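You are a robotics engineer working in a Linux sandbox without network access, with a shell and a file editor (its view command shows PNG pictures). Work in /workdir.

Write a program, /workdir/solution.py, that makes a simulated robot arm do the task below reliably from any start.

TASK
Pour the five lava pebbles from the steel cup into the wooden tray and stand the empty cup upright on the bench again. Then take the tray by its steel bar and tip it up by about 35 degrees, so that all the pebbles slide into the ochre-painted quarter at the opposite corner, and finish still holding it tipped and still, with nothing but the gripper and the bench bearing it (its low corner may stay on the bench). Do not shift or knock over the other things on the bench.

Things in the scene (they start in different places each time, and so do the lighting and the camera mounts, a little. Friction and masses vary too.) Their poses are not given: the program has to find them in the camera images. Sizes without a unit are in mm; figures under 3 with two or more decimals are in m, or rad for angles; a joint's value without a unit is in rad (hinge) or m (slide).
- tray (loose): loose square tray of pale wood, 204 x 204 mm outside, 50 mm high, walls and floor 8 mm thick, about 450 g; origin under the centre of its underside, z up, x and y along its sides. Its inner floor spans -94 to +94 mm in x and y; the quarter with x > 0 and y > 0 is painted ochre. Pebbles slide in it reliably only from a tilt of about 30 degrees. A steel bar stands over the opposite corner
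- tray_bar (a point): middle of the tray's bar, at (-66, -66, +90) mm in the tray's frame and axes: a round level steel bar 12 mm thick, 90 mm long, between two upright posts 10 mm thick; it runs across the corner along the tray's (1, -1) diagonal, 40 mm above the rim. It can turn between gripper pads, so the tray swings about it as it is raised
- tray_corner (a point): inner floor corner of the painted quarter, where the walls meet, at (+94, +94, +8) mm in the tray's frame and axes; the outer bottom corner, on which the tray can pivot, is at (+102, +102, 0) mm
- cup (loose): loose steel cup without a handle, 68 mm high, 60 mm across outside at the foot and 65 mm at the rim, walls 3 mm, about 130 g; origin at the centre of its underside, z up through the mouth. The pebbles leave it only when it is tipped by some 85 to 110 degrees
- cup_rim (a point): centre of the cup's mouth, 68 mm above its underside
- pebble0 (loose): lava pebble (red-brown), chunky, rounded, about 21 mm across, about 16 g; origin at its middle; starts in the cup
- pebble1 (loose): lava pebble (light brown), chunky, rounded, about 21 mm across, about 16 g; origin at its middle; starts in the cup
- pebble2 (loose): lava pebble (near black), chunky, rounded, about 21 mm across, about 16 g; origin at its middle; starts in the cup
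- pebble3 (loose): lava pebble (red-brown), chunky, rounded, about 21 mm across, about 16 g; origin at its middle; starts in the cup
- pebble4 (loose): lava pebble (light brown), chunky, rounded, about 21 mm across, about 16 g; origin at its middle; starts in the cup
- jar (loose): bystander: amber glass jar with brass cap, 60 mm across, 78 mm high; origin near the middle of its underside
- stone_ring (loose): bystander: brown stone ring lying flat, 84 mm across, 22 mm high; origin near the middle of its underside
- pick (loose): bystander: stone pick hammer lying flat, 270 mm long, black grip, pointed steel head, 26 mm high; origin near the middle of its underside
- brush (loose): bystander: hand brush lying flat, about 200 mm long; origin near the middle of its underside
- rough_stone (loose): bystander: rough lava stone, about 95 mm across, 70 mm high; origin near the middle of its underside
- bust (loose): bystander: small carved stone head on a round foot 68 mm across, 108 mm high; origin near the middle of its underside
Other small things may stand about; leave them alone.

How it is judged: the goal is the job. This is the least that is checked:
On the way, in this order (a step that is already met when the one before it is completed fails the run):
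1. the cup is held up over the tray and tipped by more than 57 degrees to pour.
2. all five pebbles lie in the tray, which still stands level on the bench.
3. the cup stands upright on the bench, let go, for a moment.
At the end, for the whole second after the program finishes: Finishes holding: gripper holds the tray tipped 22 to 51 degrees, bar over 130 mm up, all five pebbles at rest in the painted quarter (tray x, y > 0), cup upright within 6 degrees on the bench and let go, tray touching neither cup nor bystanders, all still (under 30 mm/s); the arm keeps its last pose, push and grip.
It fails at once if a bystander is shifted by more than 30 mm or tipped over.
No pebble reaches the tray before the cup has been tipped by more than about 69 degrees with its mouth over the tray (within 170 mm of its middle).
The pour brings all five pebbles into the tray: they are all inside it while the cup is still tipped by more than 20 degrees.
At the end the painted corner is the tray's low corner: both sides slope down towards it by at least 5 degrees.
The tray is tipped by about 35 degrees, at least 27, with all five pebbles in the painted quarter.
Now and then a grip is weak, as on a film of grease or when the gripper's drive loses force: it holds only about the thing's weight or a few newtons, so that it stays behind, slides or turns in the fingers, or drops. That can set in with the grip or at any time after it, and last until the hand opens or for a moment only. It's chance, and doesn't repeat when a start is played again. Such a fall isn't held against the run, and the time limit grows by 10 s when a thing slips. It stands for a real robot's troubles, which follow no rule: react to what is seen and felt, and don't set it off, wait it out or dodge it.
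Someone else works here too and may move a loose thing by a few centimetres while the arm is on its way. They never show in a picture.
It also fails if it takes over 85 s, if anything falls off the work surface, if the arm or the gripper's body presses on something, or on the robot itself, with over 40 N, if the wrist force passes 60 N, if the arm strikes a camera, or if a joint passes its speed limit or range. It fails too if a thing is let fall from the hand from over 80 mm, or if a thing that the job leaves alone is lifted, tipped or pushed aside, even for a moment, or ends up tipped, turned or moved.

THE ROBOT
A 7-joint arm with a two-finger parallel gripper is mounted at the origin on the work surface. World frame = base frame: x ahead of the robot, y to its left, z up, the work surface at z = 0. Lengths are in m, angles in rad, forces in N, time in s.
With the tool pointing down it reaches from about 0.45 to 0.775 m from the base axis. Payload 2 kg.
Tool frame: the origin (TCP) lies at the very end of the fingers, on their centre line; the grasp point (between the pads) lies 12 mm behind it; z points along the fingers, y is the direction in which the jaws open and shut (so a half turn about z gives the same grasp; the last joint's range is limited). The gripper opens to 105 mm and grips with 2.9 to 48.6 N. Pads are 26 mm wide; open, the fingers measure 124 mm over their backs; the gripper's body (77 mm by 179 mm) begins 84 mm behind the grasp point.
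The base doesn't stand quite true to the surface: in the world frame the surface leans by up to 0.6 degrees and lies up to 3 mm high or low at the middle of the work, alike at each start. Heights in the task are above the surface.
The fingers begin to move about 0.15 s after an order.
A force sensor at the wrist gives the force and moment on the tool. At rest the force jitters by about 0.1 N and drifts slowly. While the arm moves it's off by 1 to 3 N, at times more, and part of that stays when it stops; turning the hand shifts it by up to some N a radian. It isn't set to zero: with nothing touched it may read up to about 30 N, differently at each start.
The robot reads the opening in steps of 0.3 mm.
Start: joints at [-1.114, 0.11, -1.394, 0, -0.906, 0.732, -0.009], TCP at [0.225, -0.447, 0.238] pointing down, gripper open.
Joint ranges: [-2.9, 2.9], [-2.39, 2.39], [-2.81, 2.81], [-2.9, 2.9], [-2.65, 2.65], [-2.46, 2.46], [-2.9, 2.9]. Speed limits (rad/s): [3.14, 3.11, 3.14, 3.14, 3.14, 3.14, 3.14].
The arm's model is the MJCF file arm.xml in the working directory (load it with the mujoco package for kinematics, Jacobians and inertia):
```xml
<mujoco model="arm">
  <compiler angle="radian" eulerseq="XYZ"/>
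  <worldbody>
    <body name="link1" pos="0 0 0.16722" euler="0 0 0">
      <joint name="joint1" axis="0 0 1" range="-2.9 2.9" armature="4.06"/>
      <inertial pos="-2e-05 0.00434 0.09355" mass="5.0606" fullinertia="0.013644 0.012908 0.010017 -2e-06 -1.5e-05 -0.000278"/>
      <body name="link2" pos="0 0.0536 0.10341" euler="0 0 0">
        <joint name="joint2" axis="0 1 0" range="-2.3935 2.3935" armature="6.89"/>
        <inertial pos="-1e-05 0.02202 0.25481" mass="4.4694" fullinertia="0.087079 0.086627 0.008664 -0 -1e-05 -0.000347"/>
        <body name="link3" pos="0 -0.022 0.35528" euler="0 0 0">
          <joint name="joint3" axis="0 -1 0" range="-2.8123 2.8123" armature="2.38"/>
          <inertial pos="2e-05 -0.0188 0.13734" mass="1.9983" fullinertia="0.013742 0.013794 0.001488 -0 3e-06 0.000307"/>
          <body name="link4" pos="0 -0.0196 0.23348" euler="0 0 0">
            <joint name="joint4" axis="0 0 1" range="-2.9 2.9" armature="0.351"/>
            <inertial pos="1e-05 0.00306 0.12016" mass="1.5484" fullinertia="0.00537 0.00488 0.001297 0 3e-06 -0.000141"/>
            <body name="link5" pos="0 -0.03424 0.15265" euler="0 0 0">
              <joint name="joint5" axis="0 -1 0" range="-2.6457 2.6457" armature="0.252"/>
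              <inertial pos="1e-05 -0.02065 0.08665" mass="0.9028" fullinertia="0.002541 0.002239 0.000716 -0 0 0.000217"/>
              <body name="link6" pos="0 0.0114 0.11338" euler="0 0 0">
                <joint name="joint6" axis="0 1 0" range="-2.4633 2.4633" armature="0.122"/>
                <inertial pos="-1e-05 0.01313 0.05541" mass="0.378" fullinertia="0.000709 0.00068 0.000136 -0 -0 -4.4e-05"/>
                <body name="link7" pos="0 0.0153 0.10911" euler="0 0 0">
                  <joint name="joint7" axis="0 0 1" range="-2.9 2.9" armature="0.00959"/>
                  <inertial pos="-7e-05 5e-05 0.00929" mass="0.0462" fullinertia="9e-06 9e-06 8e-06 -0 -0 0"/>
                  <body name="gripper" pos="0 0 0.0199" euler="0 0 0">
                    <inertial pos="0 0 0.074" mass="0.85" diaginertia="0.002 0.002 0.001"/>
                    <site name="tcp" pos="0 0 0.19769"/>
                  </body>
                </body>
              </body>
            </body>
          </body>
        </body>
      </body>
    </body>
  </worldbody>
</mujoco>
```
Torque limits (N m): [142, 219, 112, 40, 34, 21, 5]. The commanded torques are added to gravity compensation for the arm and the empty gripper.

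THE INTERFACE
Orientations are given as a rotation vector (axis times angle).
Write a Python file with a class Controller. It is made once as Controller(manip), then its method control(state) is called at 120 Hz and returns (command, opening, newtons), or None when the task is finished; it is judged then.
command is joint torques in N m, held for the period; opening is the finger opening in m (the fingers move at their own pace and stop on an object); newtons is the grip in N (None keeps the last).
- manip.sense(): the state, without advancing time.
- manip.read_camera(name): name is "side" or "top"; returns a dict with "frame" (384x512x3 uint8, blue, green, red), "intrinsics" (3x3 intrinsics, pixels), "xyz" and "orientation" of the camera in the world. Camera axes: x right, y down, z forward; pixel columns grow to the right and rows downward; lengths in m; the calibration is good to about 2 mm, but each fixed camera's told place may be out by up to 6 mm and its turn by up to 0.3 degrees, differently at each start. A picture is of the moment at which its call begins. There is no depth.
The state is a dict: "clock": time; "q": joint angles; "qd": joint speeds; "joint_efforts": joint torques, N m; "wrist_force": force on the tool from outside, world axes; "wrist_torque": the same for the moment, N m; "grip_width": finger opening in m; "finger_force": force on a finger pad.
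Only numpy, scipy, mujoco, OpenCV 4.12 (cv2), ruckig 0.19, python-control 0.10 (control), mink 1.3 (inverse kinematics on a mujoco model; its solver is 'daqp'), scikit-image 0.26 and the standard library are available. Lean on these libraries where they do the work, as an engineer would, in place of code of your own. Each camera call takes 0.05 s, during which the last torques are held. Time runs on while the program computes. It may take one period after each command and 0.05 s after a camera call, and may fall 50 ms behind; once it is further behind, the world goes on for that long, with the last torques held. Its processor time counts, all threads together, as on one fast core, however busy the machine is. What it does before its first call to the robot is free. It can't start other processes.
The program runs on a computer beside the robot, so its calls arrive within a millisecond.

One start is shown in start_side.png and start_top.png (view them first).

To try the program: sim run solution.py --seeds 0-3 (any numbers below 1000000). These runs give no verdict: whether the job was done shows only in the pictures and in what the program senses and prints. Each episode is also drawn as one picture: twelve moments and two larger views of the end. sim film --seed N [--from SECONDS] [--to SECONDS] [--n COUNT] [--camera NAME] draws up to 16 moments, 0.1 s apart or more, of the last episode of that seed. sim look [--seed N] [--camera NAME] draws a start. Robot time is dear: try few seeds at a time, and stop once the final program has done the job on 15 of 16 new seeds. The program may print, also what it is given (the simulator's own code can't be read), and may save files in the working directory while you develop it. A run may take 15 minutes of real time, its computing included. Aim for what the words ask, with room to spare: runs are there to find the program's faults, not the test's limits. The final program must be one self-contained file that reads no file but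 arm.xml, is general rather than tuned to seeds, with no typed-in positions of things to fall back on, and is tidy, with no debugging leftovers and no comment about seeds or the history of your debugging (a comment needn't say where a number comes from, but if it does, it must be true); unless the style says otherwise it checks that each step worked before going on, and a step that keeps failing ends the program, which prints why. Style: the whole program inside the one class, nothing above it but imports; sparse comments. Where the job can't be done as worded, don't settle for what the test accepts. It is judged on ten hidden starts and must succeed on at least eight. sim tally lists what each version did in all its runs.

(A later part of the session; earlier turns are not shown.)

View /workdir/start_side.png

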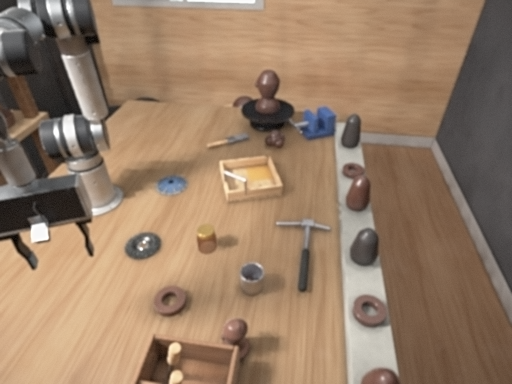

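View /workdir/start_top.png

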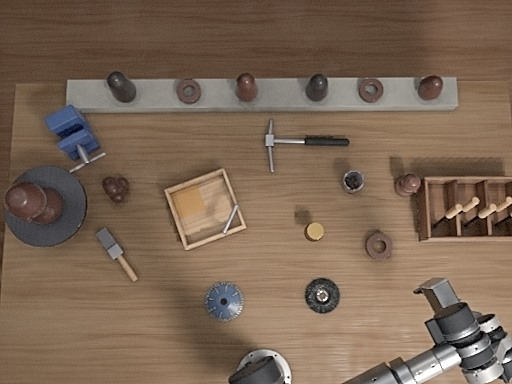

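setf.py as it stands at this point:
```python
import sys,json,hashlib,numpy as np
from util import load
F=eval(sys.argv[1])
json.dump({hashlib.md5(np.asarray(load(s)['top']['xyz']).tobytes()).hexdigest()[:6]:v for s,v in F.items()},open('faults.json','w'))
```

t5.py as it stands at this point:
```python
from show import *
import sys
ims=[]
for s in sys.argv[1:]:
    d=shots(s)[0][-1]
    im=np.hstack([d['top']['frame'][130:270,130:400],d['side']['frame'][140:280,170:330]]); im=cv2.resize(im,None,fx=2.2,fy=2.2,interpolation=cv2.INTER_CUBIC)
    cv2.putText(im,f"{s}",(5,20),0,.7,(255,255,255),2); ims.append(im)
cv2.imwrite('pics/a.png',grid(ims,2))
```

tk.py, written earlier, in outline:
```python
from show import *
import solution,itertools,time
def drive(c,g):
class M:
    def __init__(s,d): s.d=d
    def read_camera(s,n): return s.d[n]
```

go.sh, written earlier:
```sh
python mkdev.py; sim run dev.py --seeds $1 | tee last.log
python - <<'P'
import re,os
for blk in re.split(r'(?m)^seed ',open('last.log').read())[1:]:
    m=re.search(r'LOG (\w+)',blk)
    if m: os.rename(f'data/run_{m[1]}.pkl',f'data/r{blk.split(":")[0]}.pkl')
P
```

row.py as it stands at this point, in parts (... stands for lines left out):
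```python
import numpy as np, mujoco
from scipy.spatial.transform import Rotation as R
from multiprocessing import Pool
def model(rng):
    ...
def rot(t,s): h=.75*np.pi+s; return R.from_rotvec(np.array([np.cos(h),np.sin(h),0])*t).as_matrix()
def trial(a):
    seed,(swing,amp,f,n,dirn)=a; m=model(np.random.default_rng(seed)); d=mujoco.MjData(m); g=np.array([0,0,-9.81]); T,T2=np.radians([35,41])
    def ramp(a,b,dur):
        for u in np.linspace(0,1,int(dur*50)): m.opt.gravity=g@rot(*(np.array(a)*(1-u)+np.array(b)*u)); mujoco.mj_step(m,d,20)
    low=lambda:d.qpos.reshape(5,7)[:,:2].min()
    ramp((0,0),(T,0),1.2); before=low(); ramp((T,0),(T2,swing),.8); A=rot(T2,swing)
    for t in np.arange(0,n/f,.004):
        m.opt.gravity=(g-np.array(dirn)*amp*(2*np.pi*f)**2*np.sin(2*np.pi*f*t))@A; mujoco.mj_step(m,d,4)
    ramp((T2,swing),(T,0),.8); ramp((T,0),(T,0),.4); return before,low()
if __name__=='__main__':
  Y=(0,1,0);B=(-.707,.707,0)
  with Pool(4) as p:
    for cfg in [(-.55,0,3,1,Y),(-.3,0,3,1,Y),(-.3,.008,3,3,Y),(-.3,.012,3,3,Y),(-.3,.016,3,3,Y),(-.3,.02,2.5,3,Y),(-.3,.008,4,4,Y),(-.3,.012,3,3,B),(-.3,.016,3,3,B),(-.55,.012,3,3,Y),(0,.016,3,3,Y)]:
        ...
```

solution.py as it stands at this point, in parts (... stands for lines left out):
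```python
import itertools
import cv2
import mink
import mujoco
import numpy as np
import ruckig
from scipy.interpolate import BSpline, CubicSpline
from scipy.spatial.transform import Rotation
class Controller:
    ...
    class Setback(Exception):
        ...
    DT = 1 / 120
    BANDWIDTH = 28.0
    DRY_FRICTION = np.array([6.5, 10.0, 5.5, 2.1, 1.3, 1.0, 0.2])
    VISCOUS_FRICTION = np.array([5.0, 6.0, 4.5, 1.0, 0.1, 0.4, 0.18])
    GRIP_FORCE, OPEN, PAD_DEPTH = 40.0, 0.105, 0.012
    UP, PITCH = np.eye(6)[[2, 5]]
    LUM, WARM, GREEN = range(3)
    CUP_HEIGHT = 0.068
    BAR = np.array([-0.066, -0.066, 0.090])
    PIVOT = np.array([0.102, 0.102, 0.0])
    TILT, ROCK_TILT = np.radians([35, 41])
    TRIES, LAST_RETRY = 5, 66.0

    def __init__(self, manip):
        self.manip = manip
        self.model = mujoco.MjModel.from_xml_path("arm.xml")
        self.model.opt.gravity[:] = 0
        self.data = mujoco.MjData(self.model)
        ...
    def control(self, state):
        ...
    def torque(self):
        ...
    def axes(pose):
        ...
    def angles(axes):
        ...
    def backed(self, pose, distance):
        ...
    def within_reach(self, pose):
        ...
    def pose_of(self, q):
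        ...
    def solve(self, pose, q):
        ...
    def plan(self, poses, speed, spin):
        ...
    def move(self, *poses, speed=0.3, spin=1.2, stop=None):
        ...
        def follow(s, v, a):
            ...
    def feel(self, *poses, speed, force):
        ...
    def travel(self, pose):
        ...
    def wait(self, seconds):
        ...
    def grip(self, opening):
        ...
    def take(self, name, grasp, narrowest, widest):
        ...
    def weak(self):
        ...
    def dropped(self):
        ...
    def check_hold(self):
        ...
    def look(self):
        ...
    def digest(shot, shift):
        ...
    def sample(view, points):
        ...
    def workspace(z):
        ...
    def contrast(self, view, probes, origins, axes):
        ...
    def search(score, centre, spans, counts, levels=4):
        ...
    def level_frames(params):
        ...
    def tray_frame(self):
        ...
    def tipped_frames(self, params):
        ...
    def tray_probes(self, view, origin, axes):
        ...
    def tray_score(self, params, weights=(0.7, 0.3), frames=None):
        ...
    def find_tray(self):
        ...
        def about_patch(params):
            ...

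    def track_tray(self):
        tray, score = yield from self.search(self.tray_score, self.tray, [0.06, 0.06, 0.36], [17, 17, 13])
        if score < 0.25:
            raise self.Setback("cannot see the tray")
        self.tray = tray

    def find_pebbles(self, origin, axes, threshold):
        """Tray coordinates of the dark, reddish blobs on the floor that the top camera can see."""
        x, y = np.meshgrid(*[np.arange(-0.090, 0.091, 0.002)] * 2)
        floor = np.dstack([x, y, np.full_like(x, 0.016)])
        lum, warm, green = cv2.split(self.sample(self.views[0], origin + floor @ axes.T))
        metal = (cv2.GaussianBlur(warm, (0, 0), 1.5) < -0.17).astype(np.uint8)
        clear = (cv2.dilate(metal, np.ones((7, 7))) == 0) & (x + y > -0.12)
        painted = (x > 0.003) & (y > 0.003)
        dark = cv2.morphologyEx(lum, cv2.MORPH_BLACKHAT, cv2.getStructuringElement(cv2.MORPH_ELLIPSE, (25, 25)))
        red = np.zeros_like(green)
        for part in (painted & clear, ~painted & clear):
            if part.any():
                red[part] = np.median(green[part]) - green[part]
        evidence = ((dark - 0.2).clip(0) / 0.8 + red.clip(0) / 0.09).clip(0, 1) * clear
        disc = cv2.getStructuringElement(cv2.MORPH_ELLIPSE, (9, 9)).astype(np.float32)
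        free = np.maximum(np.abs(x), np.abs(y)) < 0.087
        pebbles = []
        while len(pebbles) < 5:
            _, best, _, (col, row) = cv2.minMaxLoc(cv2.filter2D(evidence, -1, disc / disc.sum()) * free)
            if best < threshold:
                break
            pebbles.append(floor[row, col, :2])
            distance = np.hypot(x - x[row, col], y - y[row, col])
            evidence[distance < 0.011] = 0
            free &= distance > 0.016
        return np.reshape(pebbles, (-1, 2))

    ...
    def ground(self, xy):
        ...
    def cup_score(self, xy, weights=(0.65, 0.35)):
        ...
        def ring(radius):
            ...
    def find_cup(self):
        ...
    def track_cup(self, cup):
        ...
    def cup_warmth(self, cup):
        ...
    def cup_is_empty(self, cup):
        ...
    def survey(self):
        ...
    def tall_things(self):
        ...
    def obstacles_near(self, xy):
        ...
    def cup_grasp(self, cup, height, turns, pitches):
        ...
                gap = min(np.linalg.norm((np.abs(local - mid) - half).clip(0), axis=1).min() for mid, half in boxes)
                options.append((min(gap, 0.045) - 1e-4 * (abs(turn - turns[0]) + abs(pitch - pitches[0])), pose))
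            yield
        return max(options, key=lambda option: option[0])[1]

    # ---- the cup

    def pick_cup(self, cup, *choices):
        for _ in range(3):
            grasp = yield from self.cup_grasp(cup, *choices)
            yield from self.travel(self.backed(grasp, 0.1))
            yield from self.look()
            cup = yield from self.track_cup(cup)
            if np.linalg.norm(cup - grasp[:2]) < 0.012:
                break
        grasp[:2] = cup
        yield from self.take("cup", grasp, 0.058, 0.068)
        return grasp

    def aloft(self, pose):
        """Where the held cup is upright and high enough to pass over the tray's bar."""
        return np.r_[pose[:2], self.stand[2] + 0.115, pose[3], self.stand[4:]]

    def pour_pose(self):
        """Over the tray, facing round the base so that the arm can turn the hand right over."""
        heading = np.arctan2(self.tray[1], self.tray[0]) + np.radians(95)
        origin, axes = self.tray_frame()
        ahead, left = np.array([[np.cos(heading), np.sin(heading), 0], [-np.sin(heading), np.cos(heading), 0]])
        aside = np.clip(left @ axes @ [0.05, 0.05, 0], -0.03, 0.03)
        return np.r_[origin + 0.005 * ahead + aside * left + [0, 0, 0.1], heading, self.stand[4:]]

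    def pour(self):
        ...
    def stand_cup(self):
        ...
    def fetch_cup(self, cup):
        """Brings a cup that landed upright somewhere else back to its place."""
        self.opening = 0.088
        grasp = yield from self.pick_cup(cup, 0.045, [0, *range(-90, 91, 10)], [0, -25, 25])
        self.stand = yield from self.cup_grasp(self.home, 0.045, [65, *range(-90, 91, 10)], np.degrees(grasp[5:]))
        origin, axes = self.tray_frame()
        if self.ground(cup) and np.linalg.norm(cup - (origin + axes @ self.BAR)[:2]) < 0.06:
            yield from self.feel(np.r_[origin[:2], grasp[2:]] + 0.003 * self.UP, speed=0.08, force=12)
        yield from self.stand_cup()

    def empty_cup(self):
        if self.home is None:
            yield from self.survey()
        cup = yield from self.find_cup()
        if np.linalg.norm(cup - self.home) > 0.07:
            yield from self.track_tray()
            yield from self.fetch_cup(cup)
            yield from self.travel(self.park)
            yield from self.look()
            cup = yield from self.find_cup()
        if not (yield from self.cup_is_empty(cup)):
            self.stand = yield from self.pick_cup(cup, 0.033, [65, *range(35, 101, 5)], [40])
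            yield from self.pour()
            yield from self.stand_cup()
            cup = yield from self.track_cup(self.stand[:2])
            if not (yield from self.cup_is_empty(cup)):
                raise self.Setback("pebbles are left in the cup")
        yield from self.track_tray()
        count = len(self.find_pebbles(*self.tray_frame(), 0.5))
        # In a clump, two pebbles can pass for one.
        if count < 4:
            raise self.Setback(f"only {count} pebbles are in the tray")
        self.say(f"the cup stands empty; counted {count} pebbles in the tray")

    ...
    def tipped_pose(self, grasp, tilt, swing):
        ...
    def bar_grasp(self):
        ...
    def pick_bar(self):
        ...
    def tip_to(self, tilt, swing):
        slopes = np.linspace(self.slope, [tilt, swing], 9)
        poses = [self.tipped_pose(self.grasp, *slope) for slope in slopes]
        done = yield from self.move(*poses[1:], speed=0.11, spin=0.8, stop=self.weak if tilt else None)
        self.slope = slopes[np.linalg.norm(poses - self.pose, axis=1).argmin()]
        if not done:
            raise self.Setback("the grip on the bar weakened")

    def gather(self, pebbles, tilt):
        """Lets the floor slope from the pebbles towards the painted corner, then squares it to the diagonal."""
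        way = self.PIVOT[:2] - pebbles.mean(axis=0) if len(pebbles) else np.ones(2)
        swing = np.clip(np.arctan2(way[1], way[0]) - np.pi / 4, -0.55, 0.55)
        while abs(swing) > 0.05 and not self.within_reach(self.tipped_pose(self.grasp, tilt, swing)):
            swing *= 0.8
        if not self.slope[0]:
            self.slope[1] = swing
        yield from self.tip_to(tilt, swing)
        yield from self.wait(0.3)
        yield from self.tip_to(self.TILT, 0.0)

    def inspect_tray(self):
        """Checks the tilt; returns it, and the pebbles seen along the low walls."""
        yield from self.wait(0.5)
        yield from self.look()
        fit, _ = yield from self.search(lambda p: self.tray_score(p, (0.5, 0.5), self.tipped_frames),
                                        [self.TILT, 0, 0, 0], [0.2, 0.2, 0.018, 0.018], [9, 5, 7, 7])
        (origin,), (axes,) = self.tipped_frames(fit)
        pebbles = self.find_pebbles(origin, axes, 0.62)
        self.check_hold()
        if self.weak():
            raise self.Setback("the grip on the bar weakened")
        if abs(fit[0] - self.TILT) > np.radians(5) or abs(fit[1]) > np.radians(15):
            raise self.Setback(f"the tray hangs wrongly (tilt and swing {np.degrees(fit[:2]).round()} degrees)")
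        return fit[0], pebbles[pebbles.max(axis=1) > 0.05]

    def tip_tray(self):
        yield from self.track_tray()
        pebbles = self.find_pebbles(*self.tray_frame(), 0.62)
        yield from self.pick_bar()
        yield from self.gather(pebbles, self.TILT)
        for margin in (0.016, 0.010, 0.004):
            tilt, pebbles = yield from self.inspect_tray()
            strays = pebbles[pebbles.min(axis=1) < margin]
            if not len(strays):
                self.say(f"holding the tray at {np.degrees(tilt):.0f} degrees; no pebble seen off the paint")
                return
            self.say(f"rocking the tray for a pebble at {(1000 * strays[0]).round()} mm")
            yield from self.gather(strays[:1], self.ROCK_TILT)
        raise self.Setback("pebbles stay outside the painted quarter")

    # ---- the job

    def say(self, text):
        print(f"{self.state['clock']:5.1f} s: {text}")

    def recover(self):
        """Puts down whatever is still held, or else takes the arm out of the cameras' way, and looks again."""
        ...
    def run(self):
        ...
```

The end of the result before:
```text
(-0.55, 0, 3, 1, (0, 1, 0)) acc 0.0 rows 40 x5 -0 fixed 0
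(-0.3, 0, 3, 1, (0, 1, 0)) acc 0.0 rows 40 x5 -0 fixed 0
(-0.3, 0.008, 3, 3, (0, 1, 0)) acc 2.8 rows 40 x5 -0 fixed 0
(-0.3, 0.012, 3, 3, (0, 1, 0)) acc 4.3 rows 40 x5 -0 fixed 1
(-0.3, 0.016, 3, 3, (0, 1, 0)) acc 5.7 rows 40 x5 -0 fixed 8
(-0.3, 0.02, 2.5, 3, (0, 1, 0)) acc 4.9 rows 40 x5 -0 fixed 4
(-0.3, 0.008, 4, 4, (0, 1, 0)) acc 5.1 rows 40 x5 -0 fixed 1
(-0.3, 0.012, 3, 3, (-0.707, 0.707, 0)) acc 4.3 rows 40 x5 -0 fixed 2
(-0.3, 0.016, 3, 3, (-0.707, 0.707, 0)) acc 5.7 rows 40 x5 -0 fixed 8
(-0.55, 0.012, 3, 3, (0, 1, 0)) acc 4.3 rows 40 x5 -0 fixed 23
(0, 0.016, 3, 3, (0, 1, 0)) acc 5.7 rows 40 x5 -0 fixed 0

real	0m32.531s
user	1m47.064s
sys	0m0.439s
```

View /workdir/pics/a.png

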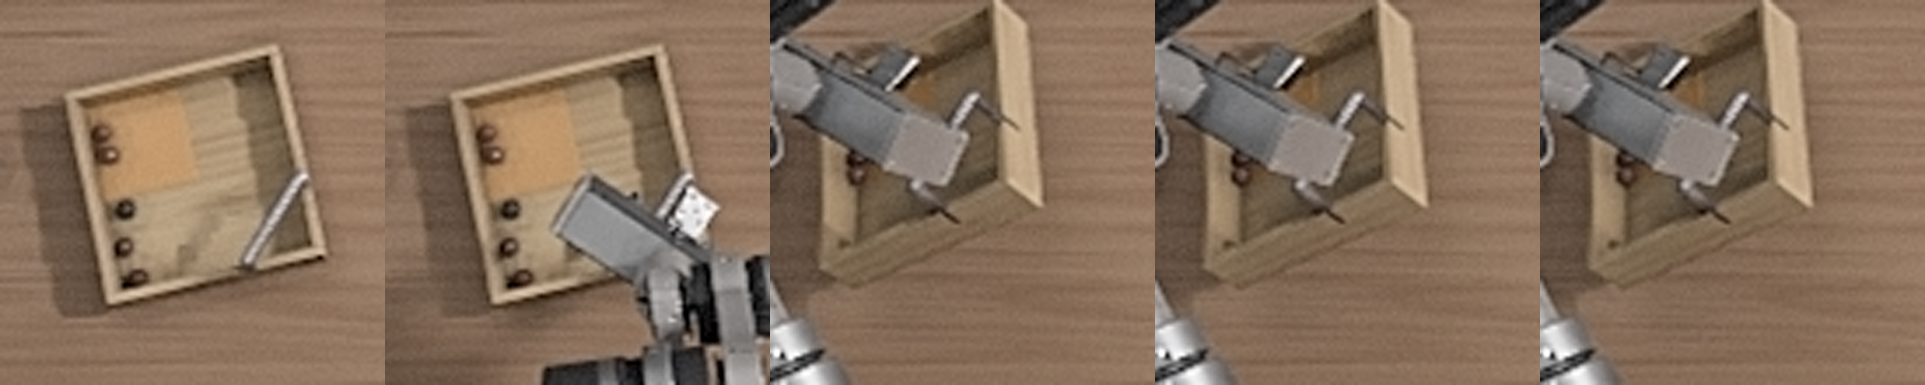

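```bash
cd /workdir; python - <<'E'
s=open('row.py').read()
s=s.replace("seed,(swing,amp,f,n,dirn)=a","seed,(swing,amp,f,n,dirn,t2,sw2)=a").replace("np.radians([35,41])","np.radians([35,t2])")
s=s.replace("ramp((T2,swing),(T,0),.8);","ramp((T2,swing),(T,sw2),1.); ramp((T,sw2),(T,0),.6);")
a=s.index("for cfg in"); b=s.index("\n",a)
s=s[:a]+"for cfg in [(-.7,a,f,n,Y,t,-.3) for t in (12,20,27) for a,f,n in((.012,3,3),(.015,3,4),(.02,2.5,3))]+[(-.75,.015,3,4,Y,20,-.3),(-.6,.015,3,4,Y,20,-.3),(-.7,.015,3,4,B,20,-.3)]:"+s[b:]
open('row.py','w').write(s)
E
python row.py
```

```text
(-0.7, 0.012, 3, 3, (0, 1, 0), 12, -0.3) acc 4.3 rows 40 x5 -0 fixed 32
(-0.7, 0.015, 3, 4, (0, 1, 0), 12, -0.3) acc 5.3 rows 40 x5 -0 fixed 37
(-0.7, 0.02, 2.5, 3, (0, 1, 0), 12, -0.3) acc 4.9 rows 40 x5 -0 fixed 35
(-0.7, 0.012, 3, 3, (0, 1, 0), 20, -0.3) acc 4.3 rows 40 x5 -0 fixed 34
(-0.7, 0.015, 3, 4, (0, 1, 0), 20, -0.3) acc 5.3 rows 40 x5 -0 fixed 33
(-0.7, 0.02, 2.5, 3, (0, 1, 0), 20, -0.3) acc 4.9 rows 40 x5 -0 fixed 35
(-0.7, 0.012, 3, 3, (0, 1, 0), 27, -0.3) acc 4.3 rows 40 x5 -0 fixed 36
(-0.7, 0.015, 3, 4, (0, 1, 0), 27, -0.3) acc 5.3 rows 40 x5 -0 fixed 35
(-0.7, 0.02, 2.5, 3, (0, 1, 0), 27, -0.3) acc 4.9 rows 40 x5 -0 fixed 34
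(-0.75, 0.015, 3, 4, (0, 1, 0), 20, -0.3) acc 5.3 rows 40 x5 -0 fixed 28
(-0.6, 0.015, 3, 4, (0, 1, 0), 20, -0.3) acc 5.3 rows 40 x5 -0 fixed 40
(-0.7, 0.015, 3, 4, (-0.707, 0.707, 0), 20, -0.3) acc 5.3 rows 40 x5 -0 fixed 38
```

```bash
cd /workdir; python - <<'E'
s=open('solution.py').read()
s=s.replace("origin + 0.005 * ahead + aside * left","origin + (0.005 - abs(aside)) * ahead + aside * left")
s=s.replace('''    def inspect_tray(self):''','''    def shake_off_wall(self, pebble):
        """Five pebbles in single file along a wall barely fit the quarter; this knocks them out of line."""
        wall = pebble.argmax()
        yield from self.tip_to(np.radians(16), -0.6 if wall else 0.6)
        rest = self.ref[0]
        half = (self.solve(self.pose - 0.026 * np.r_[self.tray_frame()[1][:, wall], 0, 0, 0], rest) - rest) / 2
        w, start = 2 * np.pi * 3, self.state["clock"]
        while (phase := w * (self.state["clock"] - start)) < 8 * np.pi:
            self.ref = np.array([rest + half * (1 - np.cos(phase)), half * w * np.sin(phase), half * w * w * np.cos(phase)])
            yield
        self.ref = np.array([rest, np.zeros(7), np.zeros(7)])

    def inspect_tray(self):''')
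a=s.index("        for margin in (0.016"); b=s.index("    # ---- the job")
s=s[:a]+'''        for shakes_left in (2, 1, 0):
            tilt, pebbles = yield from self.inspect_tray()
            strays = pebbles[pebbles.min(axis=1) < (0.015 if shakes_left else 0.003)]
            if not len(strays):
                self.say(f"holding the tray at {np.degrees(tilt):.0f} degrees; no pebble seen off the paint")
                return
            if not shakes_left:
                raise self.Setback("pebbles stay outside the painted quarter")
            self.say(f"shaking the tray for a pebble at {(1000 * strays[0]).round()} mm")
            yield from self.shake_off_wall(strays[0])
            yield from self.gather(strays[:1], self.ROCK_TILT)

'''+s[b:]
open('solution.py','w').write(s)
E
python setf.py "{18:('cup',.9,'drop'),19:('cup',1.2,10),20:('cup',2.4,'drop'),21:('cup',0.05,8),22:('cup',5.6,'drop'),11:('bar',2.2,'drop'),10:('bar',1.5,3)}"; sh go.sh 18-23 | grep -v drawn;  sh go.sh 10-11 | grep -v drawn; python t5.py 18 19 20 21 22 23 10 11
```

View /workdir/pics/a.png

```text
seed 18: ran (27.32 s)
  peaks (forces smoothed over 0.04 s; joint_speed as a share of its limit): {'wrist_N': 3.34, 'joint_speed': 0.44}
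  printed:
      7.3 s: the grip on the cup weakened; trying again
      7.7 s: the cup slipped out of the fingers; trying again
     14.4 s: the cup is not upright where it should be; trying again
     20.2 s: the cup is not upright where it should be; trying again
     26.0 s: giving up: the cup is not upright where it should be
    LOG a10482
seed 19: ran (36.69 s)
  peaks (forces smoothed over 0.04 s; joint_speed as a share of its limit): {'wrist_N': 6.83, 'joint_speed': 0.57}
  printed:
      6.0 s: the grip on the cup weakened; trying again
     27.2 s: the cup stands empty; counted 5 pebbles in the tray
     35.4 s: holding the tray at 35 degrees; no pebble seen off the paint
    LOG 782b9a
seed 20: ran (73.21 s)
  peaks (forces smoothed over 0.04 s; joint_speed as a share of its limit): {'wrist_N': 20.53, 'joint_speed': 0.57}; upsets: ['tray was moved 26 mm at 7.1 s']
  printed:
      9.0 s: the cup slipped out of the fingers; trying again
     47.9 s: the cup stands empty; counted 5 pebbles in the tray
     57.2 s: shaking the tray for a pebble at [86. 14.] mm
     64.6 s: shaking the tray for a pebble at [86. 14.] mm
     71.9 s: holding the tray at 36 degrees; no pebble seen off the paint
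    LOG cdf94a
seed 21: ran (42.82 s)
  peaks (forces smoothed over 0.04 s; joint_speed as a share of its limit): {'wrist_N': 10.14, 'joint_speed': 0.48}
  printed:
      5.9 s: the grip on the cup weakened; trying again
     27.2 s: the cup stands empty; counted 5 pebbles in the tray
     31.6 s: the grip on the bar weakened; trying again
     41.5 s: holding the tray at 34 degrees; no pebble seen off the paint
    LOG c202ea
seed 22: ran (21.58 s)
  peaks (forces smoothed over 0.04 s; joint_speed as a share of its limit): {'wrist_N': 3.42, 'joint_speed': 0.44}
  printed:
     12.4 s: the cup slipped out of the fingers; trying again
     17.2 s: no upright cup in sight; trying again
     18.2 s: no upright cup in sight; trying again
     19.3 s: no upright cup in sight; trying again
     20.3 s: giving up: no upright cup in sight
    LOG 3d8ca2
seed 23: ran (50.48 s)
  peaks (forces smoothed over 0.04 s; joint_speed as a share of its limit): {'wrist_N': 14.02, 'joint_speed': 0.57}; upsets: ['tray was moved 27 mm at 7.4 s']
  printed:
      8.5 s: the grip on the cup weakened; trying again
     34.2 s: the cup stands empty; counted 5 pebbles in the tray
     39.1 s: the grip on the bar weakened; trying again
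     49.2 s: holding the tray at 35 degrees; no pebble seen off the paint
    LOG 71bf39
6 run
seed 10: ran (40.68 s)
  peaks (forces smoothed over 0.04 s; joint_speed as a share of its limit): {'wrist_N': 13.44, 'joint_speed': 0.57}
  printed:
     20.6 s: the cup stands empty; counted 5 pebbles in the tray
     27.5 s: the grip on the bar weakened; trying again
     39.4 s: holding the tray at 36 degrees; no pebble seen off the paint
    LOG 5f6bfb
seed 11: ran (42.63 s)
  peaks (forces smoothed over 0.04 s; joint_speed as a share of its limit): {'wrist_N': 18.16, 'joint_speed': 0.57}
  printed:
     20.2 s: the cup stands empty; counted 5 pebbles in the tray
     28.4 s: the grip on the bar weakened; trying again
     29.0 s: the bar slipped out of the fingers; trying again
     41.3 s: holding the tray at 35 degrees; no pebble seen off the paint
    LOG 489608
2 run
```

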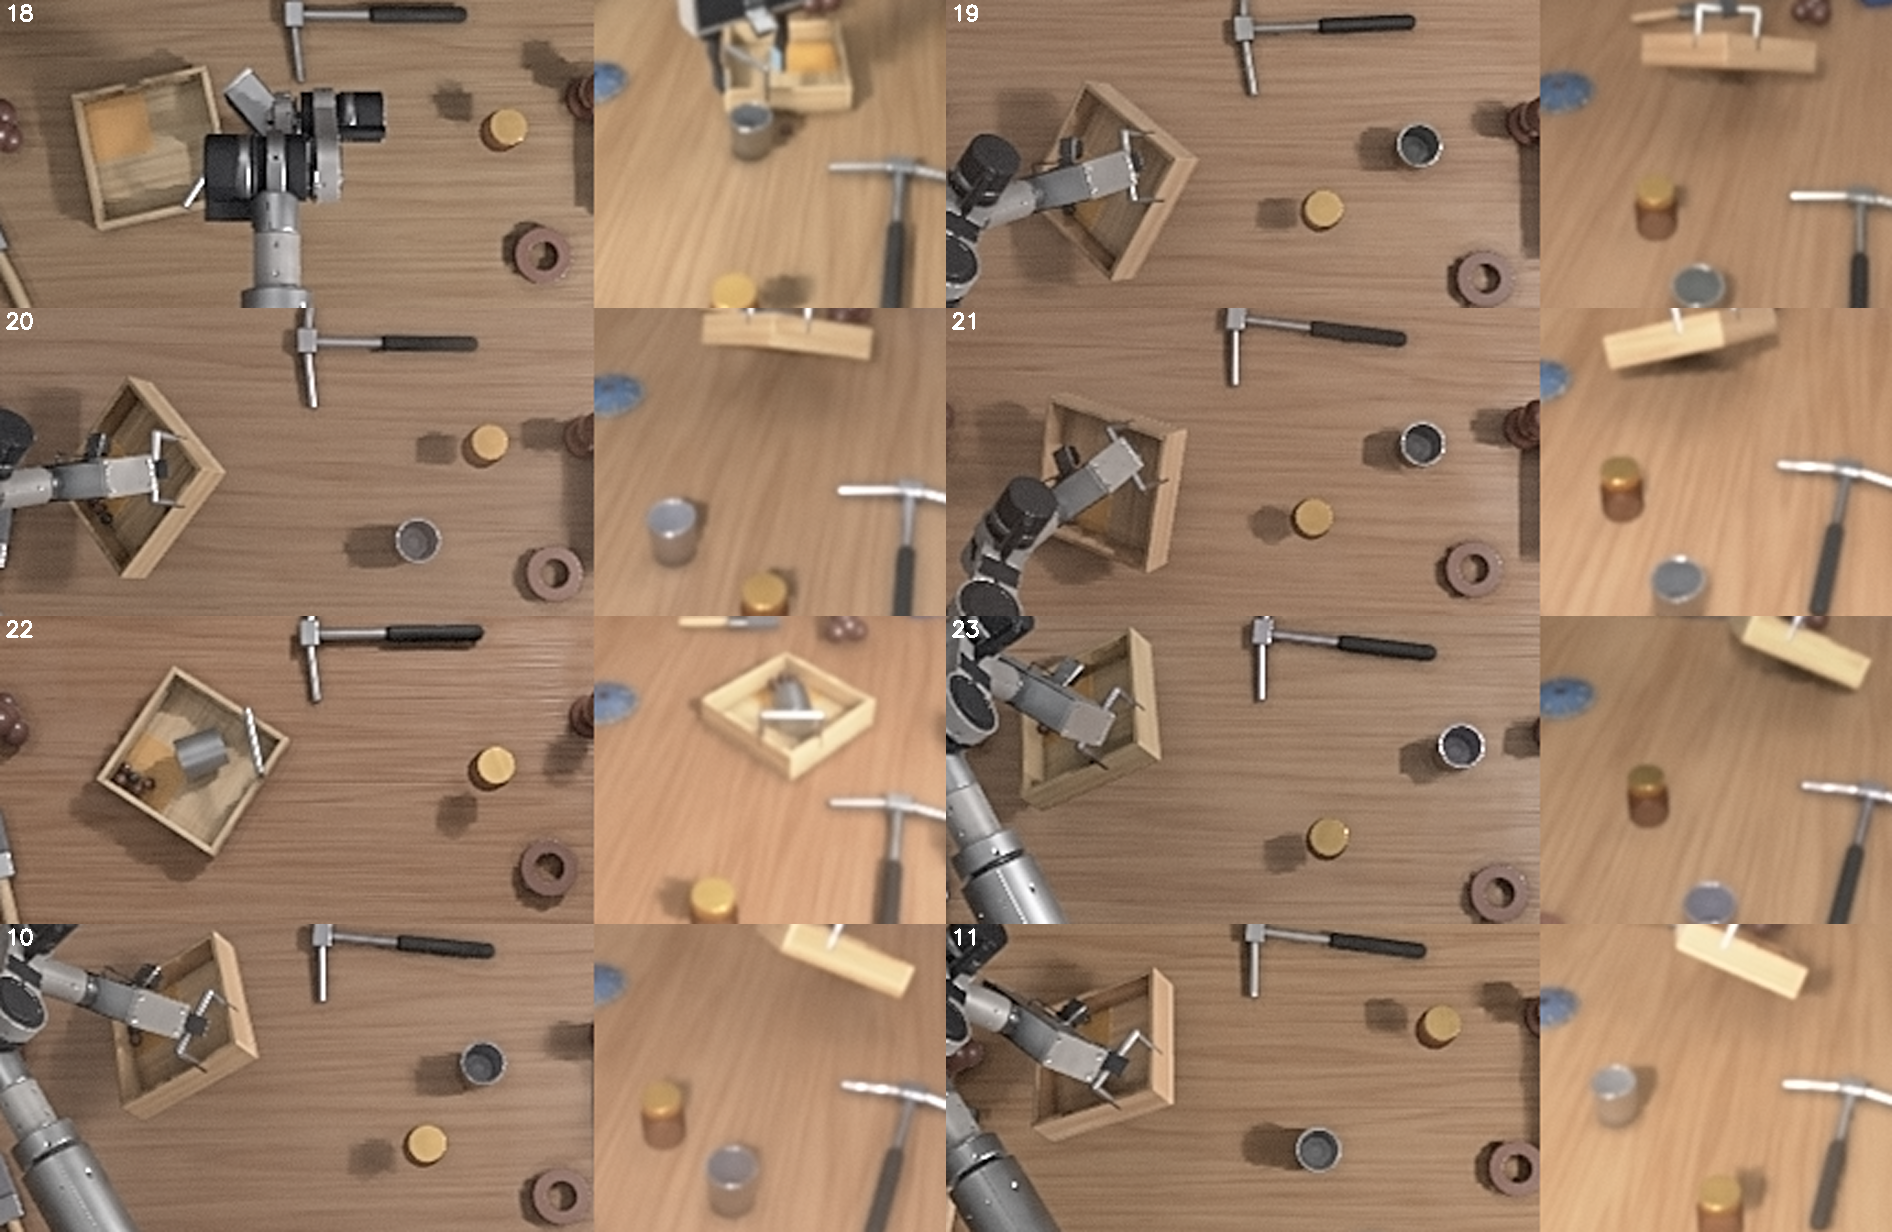

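```bash
cd /workdir; python - <<'E'
from tk import *
np.set_printoptions(precision=1,suppress=True,linewidth=220)
for s,t in((19,6.0),(21,31.6),(23,8.5),(23,39.1)):
    S,L=shots(s); M=L[(L[:,0]>t-.45)&(L[:,0]<t+1.6)][::8]
    print(s,t);print(' f',M[:,22]);print(' w',1e3*M[:,21]);print(' z',1e3*M[:,25]);print(' Fz',M[:,17]-M[0,17])
S,L=shots(20); ims=[]
for d in S[-5:]:
    u=proj(d['top'],[.55,.2,0]).astype(int); ims.append(cv2.resize(d['top']['frame'][u[1]-45:u[1]+45,u[0]-45:u[0]+45],None,fx=4.2,fy=4.2,interpolation=cv2.INTER_CUBIC))
cv2.imwrite('pics/a.png',grid(ims,5)); plot(20,55,72)
E
```

View /workdir/pics/a.png

View /workdir/pics/b.png

```text
19 6.0
 f [ 0.   0.   0.  40.  39.8 39.8 23.  17.6 17.3 17.3 17.3 17.3 17.3 39.9 39.9 39.9  0.   0.   0.   0.   0.   0.   0.   0.   0.   0.   0.   0.   0.   0.   0. ]
 w [ 95.5  84.8  73.4  63.6  63.6  63.6  63.8  63.8  63.8  63.8  63.8  63.8  63.8  63.3  63.3  63.3  67.2  76.7  87.9  98.8 103.6 104.7 105.  105.  105.  105.  105.  105.  105.  105.  105. ]
 z [33.  33.  33.  33.  33.  33.  33.  33.  33.  33.  32.9 32.5 31.8 30.7 30.7 30.7 30.7 30.7 30.7 30.7 30.7 30.7 30.7 30.7 30.7 30.9 32.  34.6 38.8 44.8 52.4]
 Fz [ 0.  -0.  -0.1  0.7  2.8  3.   0.1  0.1  0.2  0.1  0.   0.2  0.7  6.2  5.4  5.4 -0.8 -0.2  0.1  0.2  0.1  0.2  0.1  0.   0.3 -0.2 -0.5 -0.6 -0.3 -0.3 -1. ]
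21 31.6
 f [ 0.   0.   0.   0.  40.  40.  40.  33.4 33.  33.  33.  14.   0.   0.   0.   0.   0.   0.   0.   0.   0.   0.   0.   0.   0.   0.   0.   0.   0.   0.   0. ]
 w [47.6 36.1 24.6 13.2 11.2 11.2 11.2 11.2 11.2 11.2 11.2 11.5 18.2 28.8 40.  51.5 61.3 64.1 64.7 65.  65.  65.  65.  65.  65.  65.  65.  65.  65.  65.  65. ]
 z [ 87.1  87.1  87.1  87.1  87.1  87.1  87.1  87.1  87.1  87.1  87.1  87.1  87.1  87.1  87.1  87.1  87.1  87.1  87.1  87.1  87.1  87.7  89.7  93.8 100.  108.2 117.6 127.4 136.6 144.3 150. ]
 Fz [ 0.  -0.1 -0.1 -0.2 -0.3 -0.1  3.3  2.1  3.   1.6  1.6  1.1 -0.1 -0.2 -0.2 -0.2 -0.3 -0.2 -0.1 -0.2 -0.1 -0.5 -1.  -0.6 -0.2 -0.1 -0.5  0.2  0.5  0.1  0.9]
23 8.5
 f [39.9 39.9 39.9 39.9 39.9 15.8 11.5 40.1 40.1 40.1 40.1 40.1 40.1 40.1 40.1 40.1 40.1 40.1 40.1 40.1 40.1 40.1 40.1 40.1 40.1 40.1 40.1 40.1 40.1 40.1 40.1]
 w [63.6 63.6 63.6 63.6 63.6 63.8 64.1 63.6 63.6 63.6 63.6 63.6 63.6 63.6 63.6 63.6 63.6 63.6 63.6 63.6 63.6 63.6 63.6 63.6 63.6 63.6 63.6 63.6 63.6 63.6 63.6]
 z [148. 148. 148. 148. 148. 148. 148. 148. 148. 148. 148. 148. 148. 148. 148. 148. 148. 148. 148. 148. 148. 148. 148. 148. 148. 148. 148. 148. 148. 148. 148.]
 Fz [ 0.   1.   0.8  1.   1.   1.2  1.3  0.7  0.9  1.   0.5  0.1  0.1  1.1  0.7  0.5  0.9  0.7  0.7  0.9  1.3  0.8  1.2  0.4  0.   0.5  0.7  0.9  1.4 -0.   0.8]
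23 39.1
 f [ 0.   0.   0.  40.3 40.  40.  16.2 14.4 14.3 14.3 14.3  0.   0.   0.   0.   0.   0.   0.   0.   0.   0.   0.   0.   0.   0.   0.   0.   0.   0.   0.   0. ]
 w [44.8 33.3 21.8 11.2 11.2 11.2 11.5 11.5 11.5 11.5 11.5 14.6 23.8 34.7 46.2 57.7 63.3 64.7 65.  65.  65.  65.  65.  65.  65.  65.  65.  65.  65.  65.  65. ]
 z [ 87.2  87.2  87.2  87.2  87.2  87.2  87.2  87.2  87.2  87.2  87.2  87.2  87.2  87.2  87.2  87.2  87.2  87.2  87.2  87.2  87.2  88.1  90.5  95.  101.5 109.9 119.2 128.6 137.2 144.3 149.3]
 Fz [ 0.  -0.2 -0.   1.9  2.8  2.8  0.7  1.4  1.4  1.4  1.4 -0.4 -0.1 -0.1 -0.1 -0.1  0.  -0.   0.  -0.   0.1 -0.8 -0.7 -0.  -0.5 -0.4 -0.1  0.2  0.2  0.1 -0.1]
Traceback (most recent call last):
  File "<stdin>", line 9, in <module>
  File "/workdir/show.py", line 17, in plot
    y0=int(205-(0-lo)/(hi-lo)*190); cv2.line(im,(0,y0),(1600,y0),(200,)*3)
                                    ~~~~~~~~^^^^^^^^^^^^^^^^^^^^^^^^^^^^^^
cv2.error: OpenCV(4.12.0) :-1: error: (-5:Bad argument) in function 'line'
> Overload resolution failed:
>  - Can't parse 'pt1'. Sequence item with index 1 has a wrong type
>  - Can't parse 'pt1'. Sequence item with index 1 has a wrong type
```

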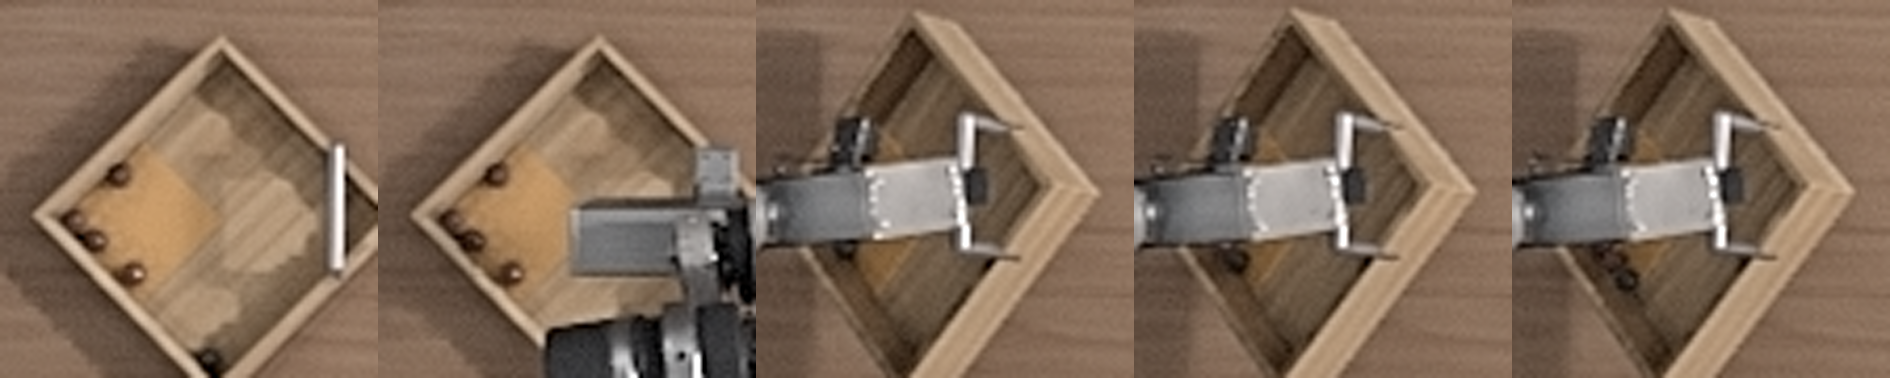

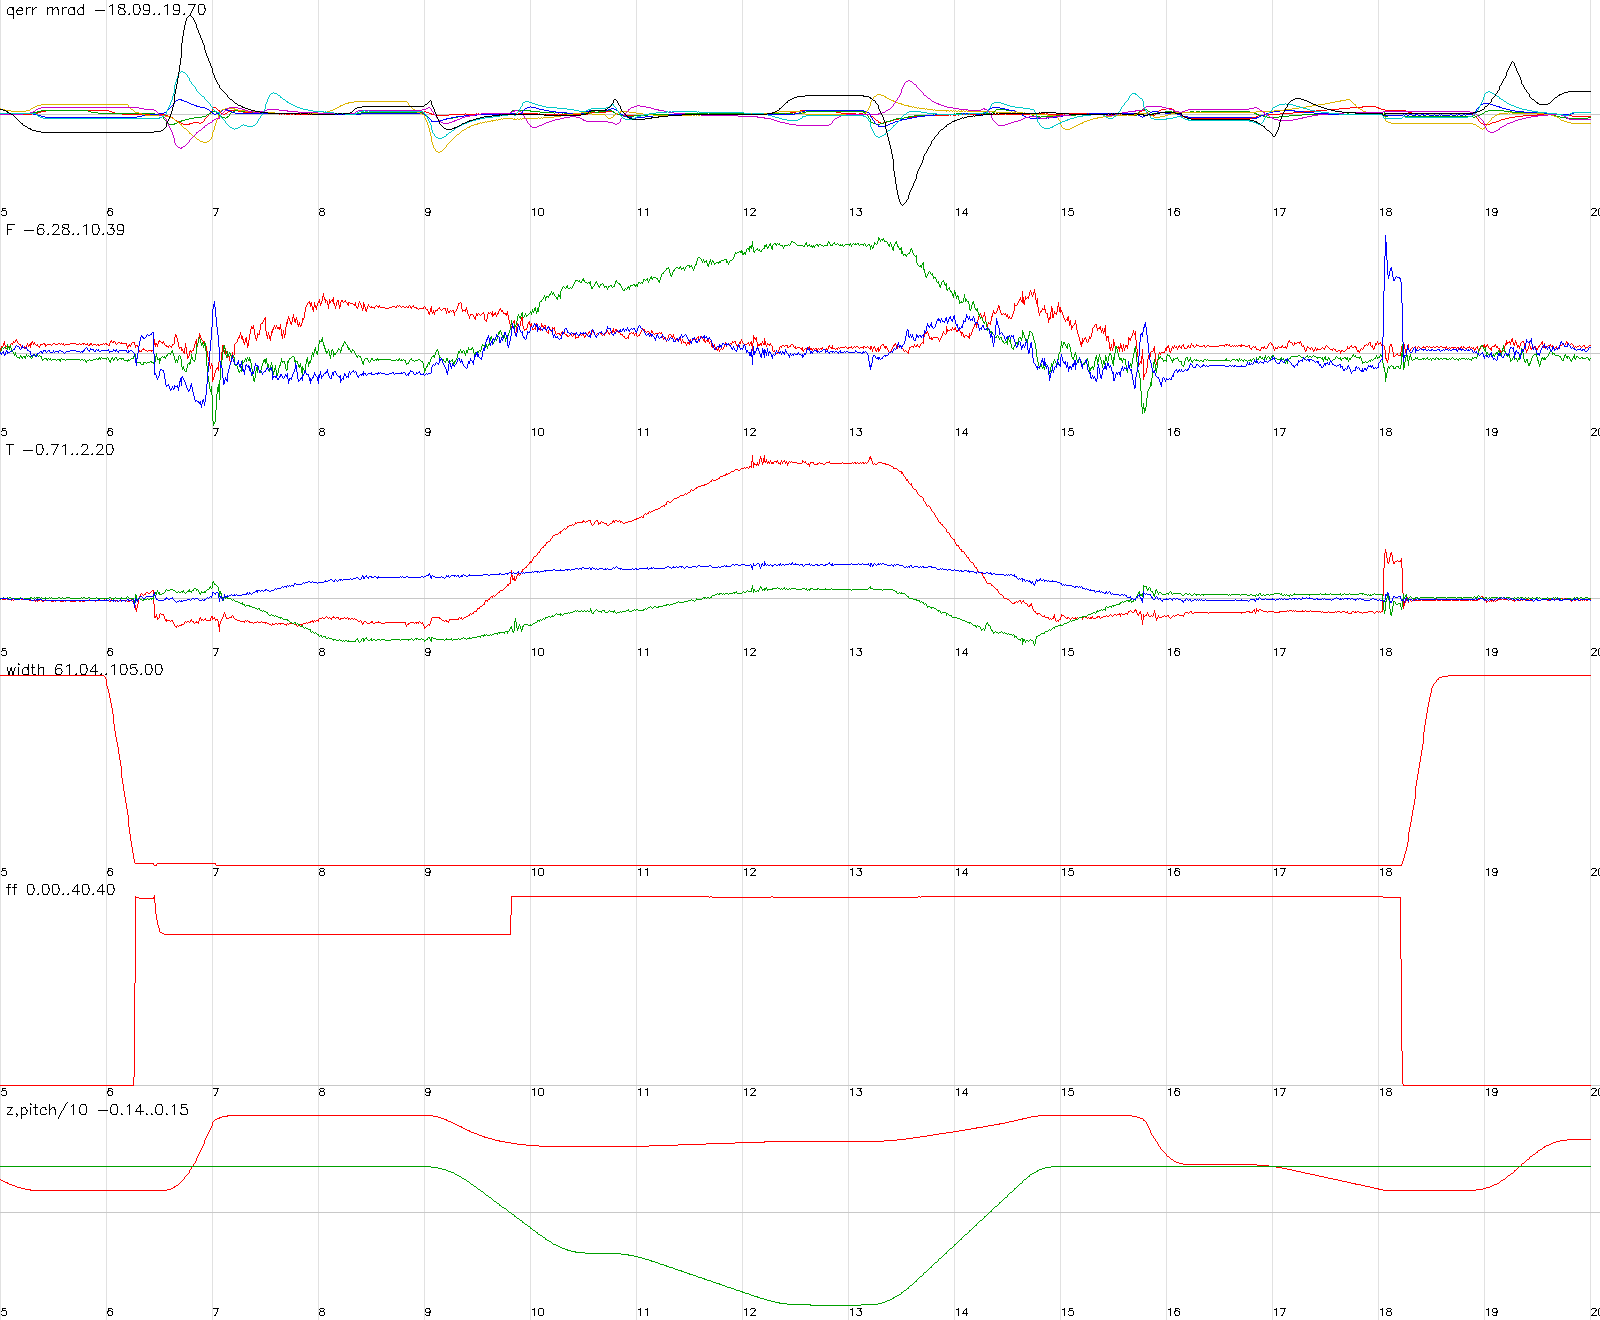

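```bash
cd /workdir; python - <<'E'
s=open('solution.py').read()
s=s.replace('''    def find_pebbles(self''','''    def behind_block(self, points):
        """Which points the dark block on the side of the gripper hides from the top camera."""
        axes = self.axes(self.pose)
        eye, local = (self.views[0]["eye"] - self.pose[:3]) @ axes, (points - self.pose[:3]) @ axes
        near, far = [(np.array(corner) - eye) / (local - eye) for corner in self.BLOCK]
        return np.minimum(near, far).max(axis=-1) < np.maximum(near, far).min(axis=-1)

    def find_pebbles(self''')
s=s.replace('''        lum, warm, green = cv2.split(self.sample(self.views[0], origin + floor @ axes.T))
''','''        world = origin + floor @ axes.T
        lum, warm, green = cv2.split(self.sample(self.views[0], world))
''').replace("== 0) & (x + y > -0.12)","== 0) & (x + y > -0.12) & ~self.behind_block(world)")
s=s.replace("    UP, PITCH","    BLOCK = (-0.066, -0.02, -0.11), (-0.02, 0.02, -0.078)\n    UP, PITCH")
a=s.index("    def pick_cup("); b=s.index("    def aloft(")
s=s[:a]+'''    def pick_cup(self, cup):
        """A slanted grasp, so that the hand stays above the tray when the cup is tipped away from it."""
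        for _ in range(3):
            grasp = yield from self.cup_grasp(cup, 0.033, [65, *range(35, 101, 5)], [40])
            yield from self.travel(self.backed(grasp, 0.1))
            yield from self.look()
            cup = yield from self.track_cup(cup)
            if np.linalg.norm(cup - grasp[:2]) < 0.012:
                break
        self.stand = np.r_[cup, grasp[2:]]
        yield from self.take("cup", self.stand, 0.058, 0.068)

'''+s[b:]
s=s.replace('''        grasp = yield from self.pick_cup(cup, 0.045, [0, *range(-90, 91, 10)], [0, -25, 25])
''','''        grasp = yield from self.cup_grasp(cup, 0.045, [0, *range(-90, 91, 10)], [0, -25, 25])
''').replace('''np.degrees(grasp[5:]))
''','''np.degrees(grasp[5:]))
        yield from self.travel(self.backed(grasp, 0.08))
        yield from self.take("cup", grasp, 0.058, 0.068)
''').replace("            self.stand = yield from self.pick_cup(cup, 0.033, [65, *range(35, 101, 5)], [40])\n","            yield from self.pick_cup(cup)\n")
s=s.replace('''        if not self.slope[0]:
            self.slope[1] = swing
''','').replace('''        slopes = np.linspace(self.slope, [tilt, swing], 9)
''','''        slopes = np.linspace(self.slope if self.slope[0] else [0, swing], [tilt, swing], 9)
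''')
s=s.replace('''        yield from self.pick_bar()
''','''        yield from self.pick_bar()
        if len(pebbles) and pebbles.min(axis=0).max() > 0.065:
            self.say("shaking the tray, as all the pebbles lie along one wall")
            yield from self.shake_off_wall(pebbles.min(axis=0).argmax())
''').replace("shake_off_wall(strays[0])","shake_off_wall(strays[0].argmax())").replace("shake_off_wall(self, pebble)","shake_off_wall(self, wall)").replace("        wall = pebble.argmax()\n","").replace("TRIES, LAST_RETRY = 5,","TRIES, LAST_RETRY = 6,")
open('solution.py','w').write(s)
E
cat > tfin.py <<'E'
from tk import *
import sys
def final(s,i=-1):
    S,L=shots(s); c=mk(S[0]); drive(c,c.survey())
    k=max(j for j,d in enumerate(S) if .055<d['w']<.07 and d['pose'][2]<.2 and abs(d['pose'][5])<.3)
    c.manip.d=S[k]; drive(c,c.look()); drive(c,c.track_tray())
    d=c.manip.d=S[i]; drive(c,c.look()); c.pose=d['pose']
    fit,sc=drive(c,c.search(lambda p:c.tray_score(p,(.5,.5),c.tipped_frames),[c.TILT,0,0,0],[.2,.2,.018,.018],[9,5,7,7])); (o,),(A,)=c.tipped_frames(fit)
    P=c.find_pebbles(o,A,.62); x,y=np.meshgrid(*[np.arange(-.11,.111,.0006)]*2); W=o+np.dstack([x,y,x*0+.016])@A.T
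    im=cv2.remap(d['top']['frame'],proj(d['top'],W-c.eye_shifts[0]).astype('f4'),None,cv2.INTER_CUBIC); im=cv2.convertScaleAbs(im,alpha=1.6)
    cv2.drawContours(im,cv2.findContours(c.behind_block(W).astype('u1'),0,1)[0],-1,(255,0,0)); px=lambda p:tuple(((np.array(p)+.11)/.0006).astype(int))
    cv2.rectangle(im,px([0,0]),px([.094,.094]),(255,255,255))
    for p in P: cv2.circle(im,px(p),17,(0,255,0))
    cv2.putText(im,f'{s} {np.degrees(fit[0]):.0f}deg',(5,20),0,.7,(0,255,255),2); print(s,(P*1e3).round().tolist()); return im
if __name__=='__main__':
    cv2.imwrite('pics/a.png',grid([final(*map(int,a.split(':'))) for a in sys.argv[1:]],4))
E
python tfin.py 20:-3 20:-2 20 19 21 23 10 11 12 13 14 15
```

View /workdir/pics/a.png

```text
20 []
20 [[30.0, 86.0]]
20 [[28.0, 86.0], [8.0, 86.0]]
19 []
21 [[-34.0, -74.0], [-62.0, -26.0]]
23 [[-68.0, 2.0], [6.0, -60.0]]
10 [[30.0, 86.0]]
11 [[-70.0, 20.0]]
12 []
13 [[36.0, 86.0]]
14 [[58.0, 86.0], [40.0, 86.0]]
15 [[40.0, 86.0]]
```

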